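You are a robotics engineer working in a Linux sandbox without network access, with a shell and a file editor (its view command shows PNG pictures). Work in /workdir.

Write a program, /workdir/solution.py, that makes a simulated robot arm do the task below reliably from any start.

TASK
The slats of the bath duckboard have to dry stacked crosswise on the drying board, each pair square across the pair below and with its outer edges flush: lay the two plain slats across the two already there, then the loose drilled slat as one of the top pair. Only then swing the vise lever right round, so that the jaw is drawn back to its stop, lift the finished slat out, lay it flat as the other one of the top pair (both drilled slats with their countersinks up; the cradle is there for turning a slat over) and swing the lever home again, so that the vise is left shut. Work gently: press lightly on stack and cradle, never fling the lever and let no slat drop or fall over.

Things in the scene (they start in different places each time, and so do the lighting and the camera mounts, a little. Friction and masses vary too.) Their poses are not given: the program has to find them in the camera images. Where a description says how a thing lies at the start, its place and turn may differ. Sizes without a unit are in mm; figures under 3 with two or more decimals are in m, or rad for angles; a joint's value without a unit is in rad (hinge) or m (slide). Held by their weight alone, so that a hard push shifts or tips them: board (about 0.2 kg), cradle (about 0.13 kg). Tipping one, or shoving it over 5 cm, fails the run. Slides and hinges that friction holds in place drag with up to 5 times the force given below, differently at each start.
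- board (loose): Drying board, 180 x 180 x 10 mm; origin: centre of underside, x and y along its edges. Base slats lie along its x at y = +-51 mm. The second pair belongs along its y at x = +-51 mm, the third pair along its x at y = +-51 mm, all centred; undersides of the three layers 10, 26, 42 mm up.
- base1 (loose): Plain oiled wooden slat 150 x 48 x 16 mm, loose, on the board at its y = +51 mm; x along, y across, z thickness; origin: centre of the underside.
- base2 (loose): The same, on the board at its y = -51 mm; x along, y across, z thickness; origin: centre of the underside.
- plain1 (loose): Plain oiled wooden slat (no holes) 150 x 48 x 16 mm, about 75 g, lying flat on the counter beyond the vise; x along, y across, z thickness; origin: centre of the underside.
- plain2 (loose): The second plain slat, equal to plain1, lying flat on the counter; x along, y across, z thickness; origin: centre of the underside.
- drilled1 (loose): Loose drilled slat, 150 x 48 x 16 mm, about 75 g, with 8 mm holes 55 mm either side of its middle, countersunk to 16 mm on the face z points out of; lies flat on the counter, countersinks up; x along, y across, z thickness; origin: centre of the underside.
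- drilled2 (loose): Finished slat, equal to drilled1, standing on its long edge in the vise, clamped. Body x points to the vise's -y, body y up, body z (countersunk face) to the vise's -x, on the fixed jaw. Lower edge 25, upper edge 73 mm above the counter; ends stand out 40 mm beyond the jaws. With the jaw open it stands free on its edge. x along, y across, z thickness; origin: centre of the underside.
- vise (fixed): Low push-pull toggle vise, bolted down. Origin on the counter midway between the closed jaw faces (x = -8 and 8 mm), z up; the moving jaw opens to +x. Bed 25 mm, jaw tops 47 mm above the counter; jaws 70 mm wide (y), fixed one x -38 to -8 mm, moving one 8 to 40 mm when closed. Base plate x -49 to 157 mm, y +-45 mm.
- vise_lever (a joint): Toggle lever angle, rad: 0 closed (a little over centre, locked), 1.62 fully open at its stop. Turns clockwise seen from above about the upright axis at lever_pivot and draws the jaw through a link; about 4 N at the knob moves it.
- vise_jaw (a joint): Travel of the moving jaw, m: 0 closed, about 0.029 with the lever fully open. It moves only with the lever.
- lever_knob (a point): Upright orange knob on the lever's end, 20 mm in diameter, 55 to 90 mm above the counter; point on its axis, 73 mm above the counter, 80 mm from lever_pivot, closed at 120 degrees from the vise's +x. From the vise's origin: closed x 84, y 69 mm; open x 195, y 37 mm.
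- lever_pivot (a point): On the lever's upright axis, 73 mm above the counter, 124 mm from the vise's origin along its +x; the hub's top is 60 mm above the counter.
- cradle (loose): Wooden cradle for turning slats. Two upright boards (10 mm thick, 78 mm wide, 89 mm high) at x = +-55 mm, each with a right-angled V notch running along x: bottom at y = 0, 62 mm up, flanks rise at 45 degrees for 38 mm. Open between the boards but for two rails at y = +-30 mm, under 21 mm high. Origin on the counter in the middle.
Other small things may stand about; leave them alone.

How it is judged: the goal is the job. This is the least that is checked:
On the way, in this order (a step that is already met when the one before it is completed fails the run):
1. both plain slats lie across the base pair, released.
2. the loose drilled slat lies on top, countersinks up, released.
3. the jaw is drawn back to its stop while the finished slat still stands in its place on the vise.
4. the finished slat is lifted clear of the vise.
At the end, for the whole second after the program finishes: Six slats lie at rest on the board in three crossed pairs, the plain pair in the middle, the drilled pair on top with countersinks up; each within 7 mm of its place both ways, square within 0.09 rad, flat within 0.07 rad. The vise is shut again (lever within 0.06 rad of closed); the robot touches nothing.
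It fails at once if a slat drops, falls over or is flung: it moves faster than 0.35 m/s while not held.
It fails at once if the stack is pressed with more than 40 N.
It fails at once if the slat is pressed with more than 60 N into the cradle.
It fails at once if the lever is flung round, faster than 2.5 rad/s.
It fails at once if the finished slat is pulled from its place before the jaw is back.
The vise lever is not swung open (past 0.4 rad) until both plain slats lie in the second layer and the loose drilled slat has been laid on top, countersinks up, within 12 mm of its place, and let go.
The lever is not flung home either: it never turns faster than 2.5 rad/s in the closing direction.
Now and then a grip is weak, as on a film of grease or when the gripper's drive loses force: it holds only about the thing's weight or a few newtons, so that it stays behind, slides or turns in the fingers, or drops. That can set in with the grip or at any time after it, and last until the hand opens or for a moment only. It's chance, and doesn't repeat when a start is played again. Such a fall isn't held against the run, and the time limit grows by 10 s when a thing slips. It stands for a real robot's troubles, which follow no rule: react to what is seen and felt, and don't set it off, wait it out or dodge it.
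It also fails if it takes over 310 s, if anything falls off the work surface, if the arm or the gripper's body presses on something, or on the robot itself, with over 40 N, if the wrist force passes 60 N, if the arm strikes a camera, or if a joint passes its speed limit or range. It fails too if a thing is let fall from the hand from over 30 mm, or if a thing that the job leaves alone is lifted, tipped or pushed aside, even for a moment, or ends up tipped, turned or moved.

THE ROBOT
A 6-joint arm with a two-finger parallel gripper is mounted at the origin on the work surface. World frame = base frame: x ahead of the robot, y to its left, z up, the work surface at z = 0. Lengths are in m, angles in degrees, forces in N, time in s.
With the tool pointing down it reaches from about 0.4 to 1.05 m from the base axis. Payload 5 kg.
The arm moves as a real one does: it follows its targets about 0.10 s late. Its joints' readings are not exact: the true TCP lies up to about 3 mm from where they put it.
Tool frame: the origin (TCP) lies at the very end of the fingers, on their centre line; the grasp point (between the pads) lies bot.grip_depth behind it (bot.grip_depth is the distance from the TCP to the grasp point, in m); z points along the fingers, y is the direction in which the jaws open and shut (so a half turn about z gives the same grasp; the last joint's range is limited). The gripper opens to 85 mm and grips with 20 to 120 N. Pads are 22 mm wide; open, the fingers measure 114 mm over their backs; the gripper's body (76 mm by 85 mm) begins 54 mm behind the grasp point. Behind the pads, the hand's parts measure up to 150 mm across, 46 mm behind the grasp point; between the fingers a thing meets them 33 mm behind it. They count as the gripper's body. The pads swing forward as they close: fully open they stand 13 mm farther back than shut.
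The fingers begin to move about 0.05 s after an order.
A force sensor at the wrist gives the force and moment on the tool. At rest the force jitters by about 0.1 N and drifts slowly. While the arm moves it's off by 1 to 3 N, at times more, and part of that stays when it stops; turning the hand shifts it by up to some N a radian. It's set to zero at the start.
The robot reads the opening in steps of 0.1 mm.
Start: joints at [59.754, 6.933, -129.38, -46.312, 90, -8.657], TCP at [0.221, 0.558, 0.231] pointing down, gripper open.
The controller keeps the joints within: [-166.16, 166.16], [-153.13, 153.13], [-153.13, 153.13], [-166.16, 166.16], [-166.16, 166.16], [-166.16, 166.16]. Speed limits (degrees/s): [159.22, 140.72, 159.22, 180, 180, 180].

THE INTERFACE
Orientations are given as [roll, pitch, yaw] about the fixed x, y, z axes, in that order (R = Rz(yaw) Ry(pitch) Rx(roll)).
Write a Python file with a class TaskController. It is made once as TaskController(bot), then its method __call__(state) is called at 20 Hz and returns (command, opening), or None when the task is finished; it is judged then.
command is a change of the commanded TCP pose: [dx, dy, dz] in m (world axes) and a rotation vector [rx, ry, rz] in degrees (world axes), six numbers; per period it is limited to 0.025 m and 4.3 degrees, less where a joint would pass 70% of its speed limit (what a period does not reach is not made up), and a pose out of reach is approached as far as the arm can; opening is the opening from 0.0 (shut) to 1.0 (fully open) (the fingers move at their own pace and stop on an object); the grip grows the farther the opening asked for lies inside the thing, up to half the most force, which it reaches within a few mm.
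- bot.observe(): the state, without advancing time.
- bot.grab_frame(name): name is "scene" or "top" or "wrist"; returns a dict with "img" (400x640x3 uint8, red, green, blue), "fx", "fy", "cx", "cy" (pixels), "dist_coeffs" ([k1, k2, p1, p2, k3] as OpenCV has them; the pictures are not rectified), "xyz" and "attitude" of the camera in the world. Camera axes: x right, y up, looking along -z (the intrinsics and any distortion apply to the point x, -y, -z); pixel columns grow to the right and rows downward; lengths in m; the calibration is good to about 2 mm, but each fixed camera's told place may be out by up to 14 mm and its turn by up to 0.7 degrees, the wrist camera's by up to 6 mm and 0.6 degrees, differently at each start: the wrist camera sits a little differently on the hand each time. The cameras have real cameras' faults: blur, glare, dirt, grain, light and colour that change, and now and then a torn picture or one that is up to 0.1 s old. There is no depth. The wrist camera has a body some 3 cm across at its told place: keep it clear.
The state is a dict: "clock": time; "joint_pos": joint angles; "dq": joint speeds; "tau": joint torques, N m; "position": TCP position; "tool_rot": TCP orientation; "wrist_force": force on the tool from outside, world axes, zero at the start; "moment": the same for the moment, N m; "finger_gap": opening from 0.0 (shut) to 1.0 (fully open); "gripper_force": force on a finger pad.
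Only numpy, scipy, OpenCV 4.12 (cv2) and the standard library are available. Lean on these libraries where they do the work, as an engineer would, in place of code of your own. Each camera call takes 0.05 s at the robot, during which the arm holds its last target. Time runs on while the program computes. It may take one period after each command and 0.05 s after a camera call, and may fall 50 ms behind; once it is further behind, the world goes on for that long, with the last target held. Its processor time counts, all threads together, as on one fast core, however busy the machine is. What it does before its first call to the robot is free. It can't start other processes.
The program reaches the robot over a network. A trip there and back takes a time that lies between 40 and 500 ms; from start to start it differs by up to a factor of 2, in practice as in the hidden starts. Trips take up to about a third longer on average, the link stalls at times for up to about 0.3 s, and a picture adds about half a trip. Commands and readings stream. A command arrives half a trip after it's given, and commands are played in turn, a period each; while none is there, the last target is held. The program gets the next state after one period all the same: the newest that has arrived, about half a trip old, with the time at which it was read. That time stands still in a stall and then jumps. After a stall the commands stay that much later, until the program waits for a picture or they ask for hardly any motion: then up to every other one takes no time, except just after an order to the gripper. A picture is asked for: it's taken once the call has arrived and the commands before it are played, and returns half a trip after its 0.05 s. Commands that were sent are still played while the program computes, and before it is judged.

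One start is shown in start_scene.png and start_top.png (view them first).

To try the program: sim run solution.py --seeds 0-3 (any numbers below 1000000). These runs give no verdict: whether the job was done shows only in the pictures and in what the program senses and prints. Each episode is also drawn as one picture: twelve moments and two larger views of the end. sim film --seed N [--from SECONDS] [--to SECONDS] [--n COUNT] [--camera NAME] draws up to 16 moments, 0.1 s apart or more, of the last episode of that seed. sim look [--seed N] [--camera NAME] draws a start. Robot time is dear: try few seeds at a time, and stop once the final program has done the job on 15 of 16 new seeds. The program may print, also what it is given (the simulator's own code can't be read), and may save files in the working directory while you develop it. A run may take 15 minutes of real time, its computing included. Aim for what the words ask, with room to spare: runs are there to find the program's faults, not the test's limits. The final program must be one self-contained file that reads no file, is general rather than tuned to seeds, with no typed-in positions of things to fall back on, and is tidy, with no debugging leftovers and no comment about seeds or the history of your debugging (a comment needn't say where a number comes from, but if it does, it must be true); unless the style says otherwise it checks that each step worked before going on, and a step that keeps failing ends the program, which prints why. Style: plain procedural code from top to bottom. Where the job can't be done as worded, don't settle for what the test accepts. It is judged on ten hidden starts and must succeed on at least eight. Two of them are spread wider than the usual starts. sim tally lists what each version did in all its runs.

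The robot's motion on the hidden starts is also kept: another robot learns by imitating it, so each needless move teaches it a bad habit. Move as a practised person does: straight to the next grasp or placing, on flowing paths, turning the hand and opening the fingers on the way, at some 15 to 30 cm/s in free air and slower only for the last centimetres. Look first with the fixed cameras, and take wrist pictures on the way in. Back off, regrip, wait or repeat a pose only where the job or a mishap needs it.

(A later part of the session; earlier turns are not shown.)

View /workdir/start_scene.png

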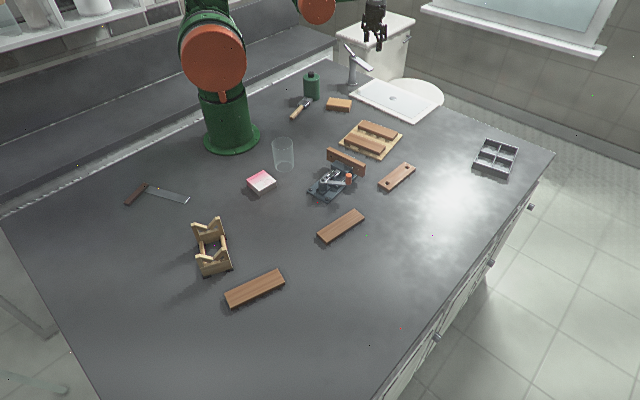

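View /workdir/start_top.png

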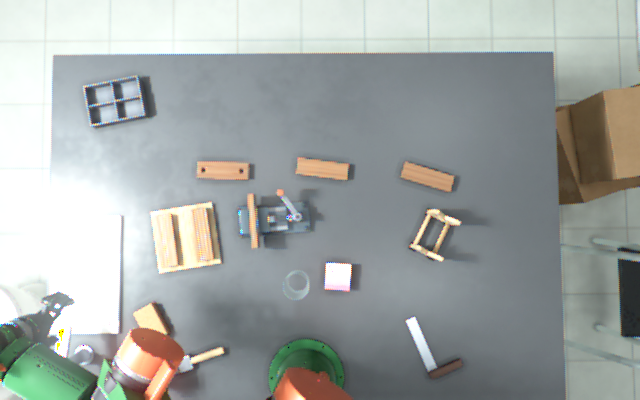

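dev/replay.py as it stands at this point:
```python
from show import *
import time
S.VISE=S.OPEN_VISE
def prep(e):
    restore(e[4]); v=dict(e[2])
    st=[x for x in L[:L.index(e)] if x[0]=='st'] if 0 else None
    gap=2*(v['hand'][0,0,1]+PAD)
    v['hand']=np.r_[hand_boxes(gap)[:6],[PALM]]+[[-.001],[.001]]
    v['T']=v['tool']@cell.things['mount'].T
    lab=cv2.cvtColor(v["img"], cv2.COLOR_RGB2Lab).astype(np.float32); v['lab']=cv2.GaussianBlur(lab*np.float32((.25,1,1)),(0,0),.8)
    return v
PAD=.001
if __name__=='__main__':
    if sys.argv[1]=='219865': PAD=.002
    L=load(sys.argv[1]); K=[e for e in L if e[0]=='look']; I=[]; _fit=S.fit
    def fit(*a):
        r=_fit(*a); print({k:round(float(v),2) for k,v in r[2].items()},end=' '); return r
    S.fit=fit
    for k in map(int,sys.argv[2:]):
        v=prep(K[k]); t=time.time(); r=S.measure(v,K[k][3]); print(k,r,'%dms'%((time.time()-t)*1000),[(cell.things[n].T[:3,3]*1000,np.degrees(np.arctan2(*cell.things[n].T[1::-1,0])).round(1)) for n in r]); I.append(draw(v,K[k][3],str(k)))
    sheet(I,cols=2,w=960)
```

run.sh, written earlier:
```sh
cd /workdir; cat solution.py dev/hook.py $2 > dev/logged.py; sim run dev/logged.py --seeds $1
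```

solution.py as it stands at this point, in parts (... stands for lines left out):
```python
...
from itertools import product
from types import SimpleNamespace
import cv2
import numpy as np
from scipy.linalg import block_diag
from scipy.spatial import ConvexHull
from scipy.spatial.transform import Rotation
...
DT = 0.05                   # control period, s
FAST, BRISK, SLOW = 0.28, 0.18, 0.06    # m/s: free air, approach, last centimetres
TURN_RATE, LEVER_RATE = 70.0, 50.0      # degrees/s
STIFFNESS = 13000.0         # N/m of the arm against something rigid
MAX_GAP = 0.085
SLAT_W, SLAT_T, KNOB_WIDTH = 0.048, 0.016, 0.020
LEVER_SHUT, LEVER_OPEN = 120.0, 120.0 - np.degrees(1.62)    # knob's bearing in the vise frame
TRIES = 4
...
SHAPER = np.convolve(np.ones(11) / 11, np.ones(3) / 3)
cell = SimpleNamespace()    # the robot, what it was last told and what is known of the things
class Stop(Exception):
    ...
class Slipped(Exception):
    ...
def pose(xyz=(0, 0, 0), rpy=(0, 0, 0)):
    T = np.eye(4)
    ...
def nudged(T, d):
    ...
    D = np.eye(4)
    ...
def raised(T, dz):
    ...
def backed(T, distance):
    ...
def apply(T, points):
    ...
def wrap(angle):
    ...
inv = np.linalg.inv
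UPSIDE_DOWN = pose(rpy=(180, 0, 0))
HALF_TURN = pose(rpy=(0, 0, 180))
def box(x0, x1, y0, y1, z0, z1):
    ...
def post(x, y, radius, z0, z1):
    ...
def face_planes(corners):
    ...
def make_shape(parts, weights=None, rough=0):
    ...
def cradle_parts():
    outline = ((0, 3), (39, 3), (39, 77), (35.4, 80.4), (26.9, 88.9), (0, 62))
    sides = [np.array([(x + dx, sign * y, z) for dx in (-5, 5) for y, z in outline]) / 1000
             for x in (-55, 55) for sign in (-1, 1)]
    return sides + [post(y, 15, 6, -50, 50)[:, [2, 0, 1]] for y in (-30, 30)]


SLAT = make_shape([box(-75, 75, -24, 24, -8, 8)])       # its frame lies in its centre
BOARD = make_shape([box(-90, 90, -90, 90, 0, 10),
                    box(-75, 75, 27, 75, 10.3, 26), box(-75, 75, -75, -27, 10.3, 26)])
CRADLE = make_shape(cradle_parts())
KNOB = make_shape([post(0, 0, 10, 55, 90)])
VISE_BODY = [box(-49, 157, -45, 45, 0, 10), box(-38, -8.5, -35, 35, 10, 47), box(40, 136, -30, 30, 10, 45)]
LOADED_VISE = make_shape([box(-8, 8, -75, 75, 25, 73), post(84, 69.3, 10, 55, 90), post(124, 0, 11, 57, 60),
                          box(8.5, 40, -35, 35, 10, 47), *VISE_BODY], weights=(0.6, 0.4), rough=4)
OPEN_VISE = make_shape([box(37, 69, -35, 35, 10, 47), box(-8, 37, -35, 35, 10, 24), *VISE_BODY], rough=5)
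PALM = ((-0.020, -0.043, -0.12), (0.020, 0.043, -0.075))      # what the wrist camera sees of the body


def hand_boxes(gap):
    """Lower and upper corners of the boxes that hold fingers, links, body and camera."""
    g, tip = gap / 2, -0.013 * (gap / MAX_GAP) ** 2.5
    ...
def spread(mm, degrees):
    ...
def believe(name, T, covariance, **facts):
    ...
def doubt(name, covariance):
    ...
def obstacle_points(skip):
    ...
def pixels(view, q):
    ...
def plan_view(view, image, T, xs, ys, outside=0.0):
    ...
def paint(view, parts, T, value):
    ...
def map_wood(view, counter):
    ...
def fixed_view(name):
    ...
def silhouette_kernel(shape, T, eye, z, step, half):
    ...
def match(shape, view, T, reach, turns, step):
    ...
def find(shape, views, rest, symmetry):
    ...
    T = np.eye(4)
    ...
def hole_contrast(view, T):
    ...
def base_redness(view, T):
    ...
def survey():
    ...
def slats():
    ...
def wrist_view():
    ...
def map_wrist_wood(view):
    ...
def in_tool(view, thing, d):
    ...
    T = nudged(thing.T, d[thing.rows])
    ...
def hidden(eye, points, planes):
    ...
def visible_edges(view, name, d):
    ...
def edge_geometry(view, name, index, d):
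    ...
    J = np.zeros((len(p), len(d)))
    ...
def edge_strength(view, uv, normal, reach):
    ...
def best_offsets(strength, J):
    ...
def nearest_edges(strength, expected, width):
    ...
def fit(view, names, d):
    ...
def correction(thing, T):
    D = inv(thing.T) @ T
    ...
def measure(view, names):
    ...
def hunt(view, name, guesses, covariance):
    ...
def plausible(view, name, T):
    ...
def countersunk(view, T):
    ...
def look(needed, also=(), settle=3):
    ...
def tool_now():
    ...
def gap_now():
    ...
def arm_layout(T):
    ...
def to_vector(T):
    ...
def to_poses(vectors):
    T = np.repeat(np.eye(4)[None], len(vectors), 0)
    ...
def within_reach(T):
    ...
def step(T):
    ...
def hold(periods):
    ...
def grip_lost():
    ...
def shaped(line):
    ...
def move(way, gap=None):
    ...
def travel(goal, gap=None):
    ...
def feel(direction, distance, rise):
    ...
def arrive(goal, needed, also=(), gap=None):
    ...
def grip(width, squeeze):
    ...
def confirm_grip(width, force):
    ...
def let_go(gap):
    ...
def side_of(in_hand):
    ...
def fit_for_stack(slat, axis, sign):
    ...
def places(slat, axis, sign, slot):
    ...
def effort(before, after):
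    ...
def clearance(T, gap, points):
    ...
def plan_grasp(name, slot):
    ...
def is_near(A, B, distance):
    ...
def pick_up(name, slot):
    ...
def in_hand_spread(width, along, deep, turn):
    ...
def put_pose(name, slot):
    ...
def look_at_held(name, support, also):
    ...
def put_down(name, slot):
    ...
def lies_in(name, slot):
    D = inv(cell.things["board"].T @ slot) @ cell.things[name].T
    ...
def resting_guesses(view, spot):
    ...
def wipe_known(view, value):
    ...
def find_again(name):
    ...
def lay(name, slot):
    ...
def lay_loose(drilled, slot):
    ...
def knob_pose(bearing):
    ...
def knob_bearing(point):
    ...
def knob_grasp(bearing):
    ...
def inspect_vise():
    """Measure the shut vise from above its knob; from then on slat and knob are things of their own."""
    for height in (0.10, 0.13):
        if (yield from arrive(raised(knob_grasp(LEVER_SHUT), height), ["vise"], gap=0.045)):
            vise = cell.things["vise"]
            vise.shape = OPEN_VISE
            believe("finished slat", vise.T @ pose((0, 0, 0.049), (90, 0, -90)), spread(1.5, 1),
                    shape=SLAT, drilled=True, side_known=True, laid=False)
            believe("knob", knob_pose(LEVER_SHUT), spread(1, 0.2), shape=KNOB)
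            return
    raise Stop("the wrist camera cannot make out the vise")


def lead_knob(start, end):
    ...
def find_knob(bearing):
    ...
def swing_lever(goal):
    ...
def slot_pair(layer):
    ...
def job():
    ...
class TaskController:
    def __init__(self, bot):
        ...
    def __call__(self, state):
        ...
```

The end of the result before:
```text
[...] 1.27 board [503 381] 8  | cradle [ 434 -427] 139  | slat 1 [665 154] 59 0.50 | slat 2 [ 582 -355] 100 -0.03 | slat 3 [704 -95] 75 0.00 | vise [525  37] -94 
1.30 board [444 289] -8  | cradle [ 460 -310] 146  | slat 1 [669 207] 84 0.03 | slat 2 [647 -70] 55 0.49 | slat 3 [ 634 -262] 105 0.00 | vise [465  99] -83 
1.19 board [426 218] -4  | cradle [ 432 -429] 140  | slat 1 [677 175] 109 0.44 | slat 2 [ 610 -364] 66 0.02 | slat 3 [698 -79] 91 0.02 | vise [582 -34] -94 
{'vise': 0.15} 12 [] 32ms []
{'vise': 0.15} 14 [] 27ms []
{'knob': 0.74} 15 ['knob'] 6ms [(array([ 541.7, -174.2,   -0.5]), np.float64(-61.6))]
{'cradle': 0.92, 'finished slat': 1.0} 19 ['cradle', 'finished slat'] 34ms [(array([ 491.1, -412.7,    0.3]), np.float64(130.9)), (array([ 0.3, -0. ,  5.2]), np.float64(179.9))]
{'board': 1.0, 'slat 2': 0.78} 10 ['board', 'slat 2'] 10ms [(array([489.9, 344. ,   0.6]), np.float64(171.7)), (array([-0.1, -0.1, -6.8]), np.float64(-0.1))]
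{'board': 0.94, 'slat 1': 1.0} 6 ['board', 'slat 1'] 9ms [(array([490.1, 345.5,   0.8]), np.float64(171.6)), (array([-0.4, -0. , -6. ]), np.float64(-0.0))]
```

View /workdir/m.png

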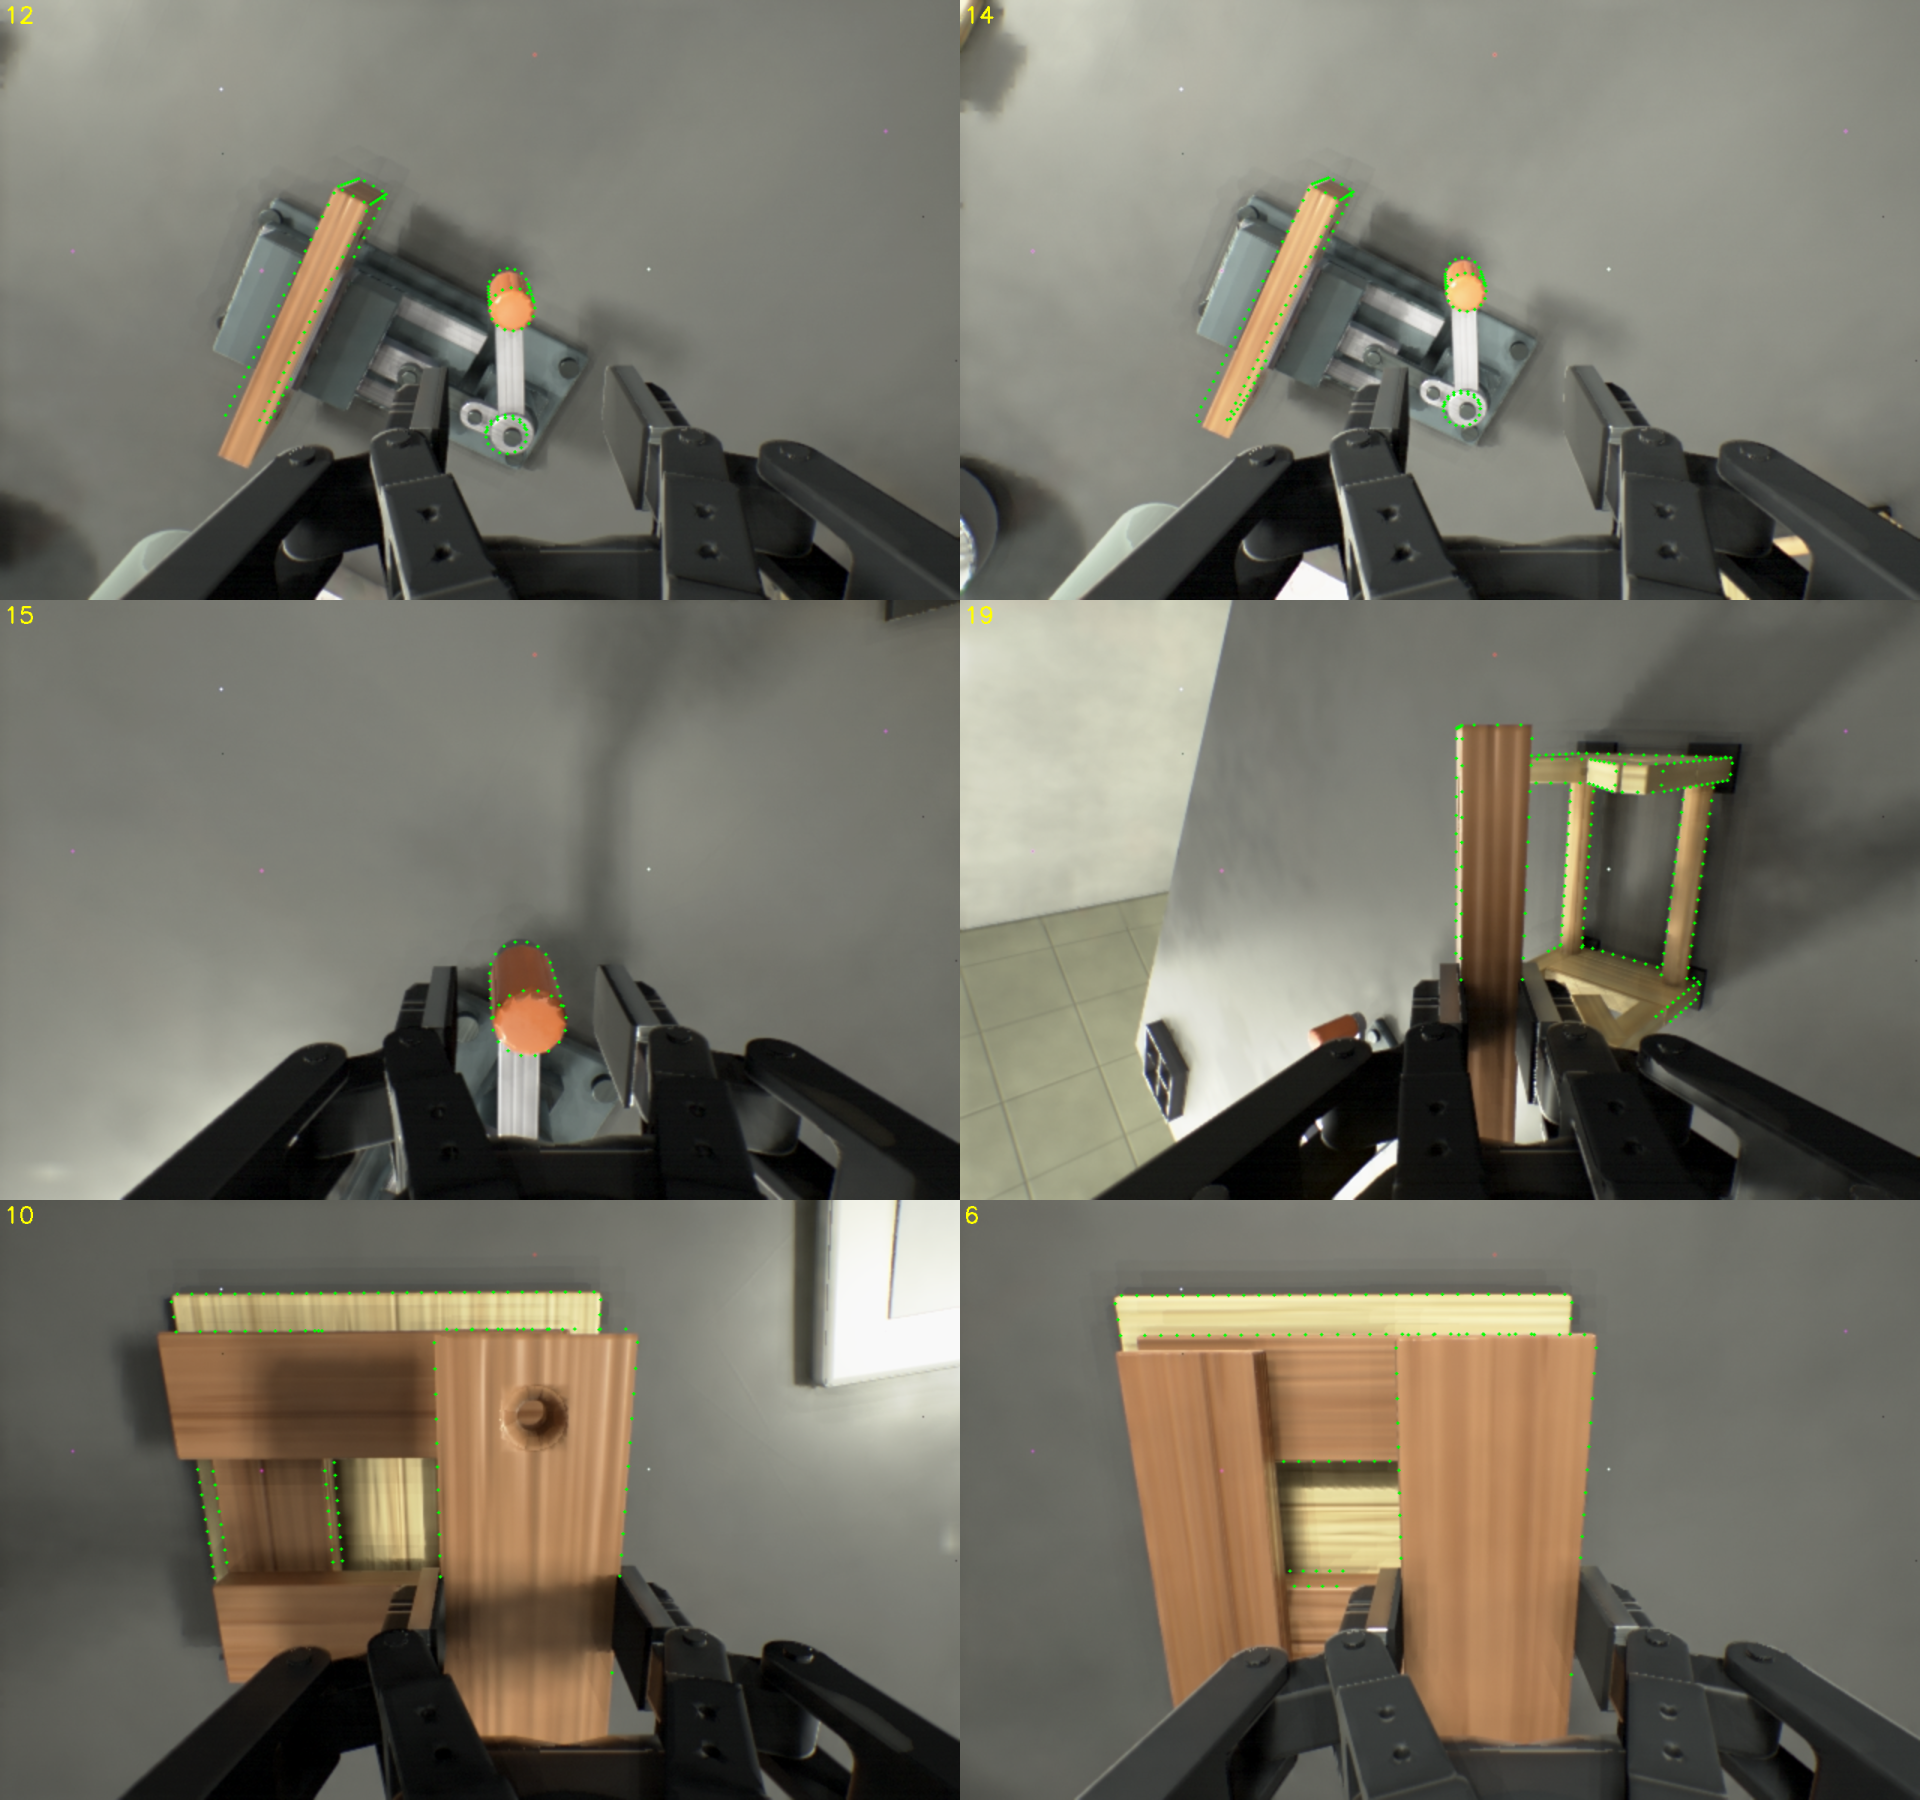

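```bash
cd /workdir/dev; cat > t6.py <<'E'
import replay
from replay import *
replay.PAD=.002
L=load('219865'); K=[e for e in L if e[0]=='look']; I=[]
for k in (12,14):
    v=prep(K[k]); V=cell.things['vise'].T.copy()
    map_wrist_wood(v); sc,T=match(LOADED_VISE,v,V,.035,np.arange(-10,11,2.5),.0025); print(sc,correction(cell.things['vise'],T)*[1e3,1e3,1e3,57,57,57])
    st=np.zeros(len(cell.P)); st[cell.things['vise'].rows]=correction(cell.things['vise'],T)
    d,P,sh=fit(v,['vise'],st); print(sh,d[cell.things['vise'].rows]*[1e3,1e3,1e3,57,57,57]); cell.things['vise'].T=nudged(V,d[cell.things['vise'].rows]); I.append(draw(v,['vise'],'')[100:700,200:1160])
    cell.things['vise'].shape=None
    believe('s',V@pose((0,0,.049),(90,0,-90)),spread((3,1,3),(.2,3,.2)),shape=SLAT)
    believe('k',V@pose((.084,.0693,0)),spread((3,3,1),.1),shape=KNOB)
    believe('h',V@pose((.124,0,0)),spread((3,3,1),.1),shape=make_shape([post(0,0,11,59,60)]))
    print(measure(v,['s','k','h']))
    F=cell.things['s'].T@inv(pose((0,0,.049),(90,0,-90)))
    for n in 'skh': print(n,apply(inv(F),cell.things[n].T[:3,3])*1000)
    I.append(draw(v,['s','k','h'],'')[100:700,200:1160])
sheet(I,cols=2,w=960)
E
python3 t6.py
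```

View /workdir/m.png

```text
0.77376896 [0. 0. 0. 0. 0. 0.]
{'vise': np.float64(0.15)} [ 2.5 -3.2  0.2  0.  -0.   2.2]
['s', 'k', 'h']
s [-0.  0. 49.]
k [84.4 66.2 -0.2]
h [123.8  -1.1  -0.1]
0.8262772 [0. 0. 0. 0. 0. 0.]
{'vise': np.float64(0.15)} [ 2.5 -3.2  0.2  0.  -0.   2.2]
['s', 'k', 'h']
s [ 0.  0. 49.]
k [84.2 66.4 -0.2]
h [123.4  -1.3  -0.1]
```

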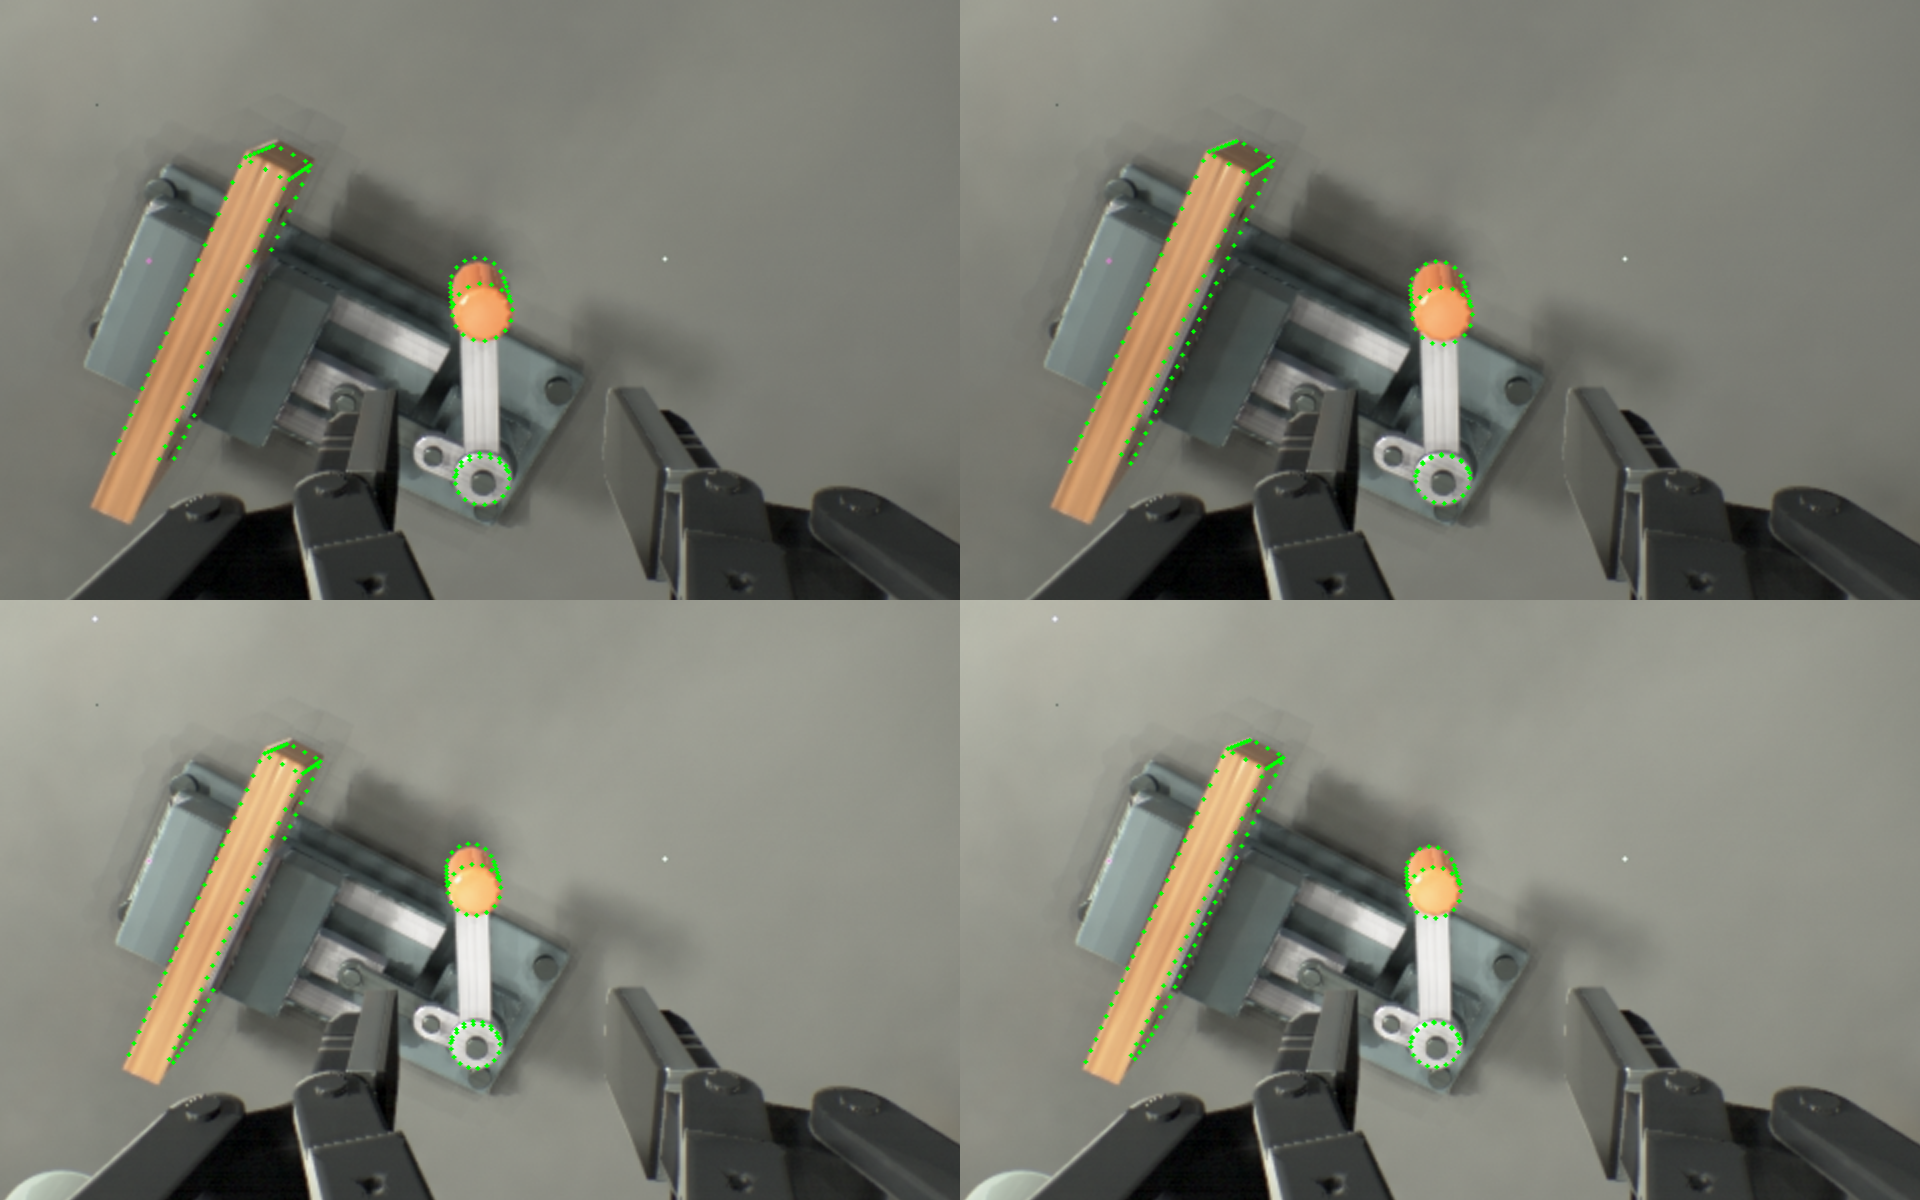

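```bash
cd /workdir; python3 - <<'E'
s=open('solution.py').read()
s=s.replace("post(124, 0, 11, 57, 60)","post(124, 0, 12, 58, 60)")
s=s.replace("OPEN_VISE = make","LOADED_VISE.exact &= np.abs(LOADED_VISE.points[:, 1]) < np.where(LOADED_VISE.points[:, 0] < 0.01, 0.074, 1)\nOPEN_VISE = make")
s=s.replace("LOADED_VISE.exact &=","# The slat need not be centred in the jaws, so its ends say nothing about the vise.\nLOADED_VISE.exact &=")
s=s.replace("(90, 0, -90)), spread(1.5, 1),","(90, 0, -90)), spread((4, 1, 1), 1),")
open('solution.py','w').write(s)
E
cd dev;  python3 replay.py 219865 12 14; cd ..; bash dev/run.sh 4-6
```

```text
{'vise': 0.88} 12 ['vise'] 30ms [(array([499. ,  19.5,  -0.1]), np.float64(-87.8))]
{'vise': 0.93} 14 ['vise'] 24ms [(array([498.9,  19.4,  -0.1]), np.float64(-87.8))]
seed 4: ran (78.88 s, 1.26 s of it while the program computed)
  peaks (forces smoothed over 0.04 s; joint_speed as a share of its limit): {'wrist_N': 29.42, 'joint_speed': 0.42}
  printed:
    log 220195_8457
    done: six slats are stacked and the vise is shut
seed 5: stopped at 32.37 s: the force at the wrist passed 60 N (32.37 s, 1.32 s of it while the program computed)
  peaks (forces smoothed over 0.04 s; joint_speed as a share of its limit): {'wrist_N': 60.86, 'joint_speed': 0.53}
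  printed:
    log 220195_8459
seed 6: ran (76.74 s, 1.38 s of it while the program computed)
  peaks (forces smoothed over 0.04 s; joint_speed as a share of its limit): {'wrist_N': 34.26, 'joint_speed': 0.51}
  printed:
    log 220195_8458
    done: six slats are stacked and the vise is shut
seed 4 drawn, picture: /workdir/pics/film_22_4.png
seed 5 drawn, picture: /workdir/pics/film_22_5.png
seed 6 drawn, picture: /workdir/pics/film_22_6.png
3 run
```

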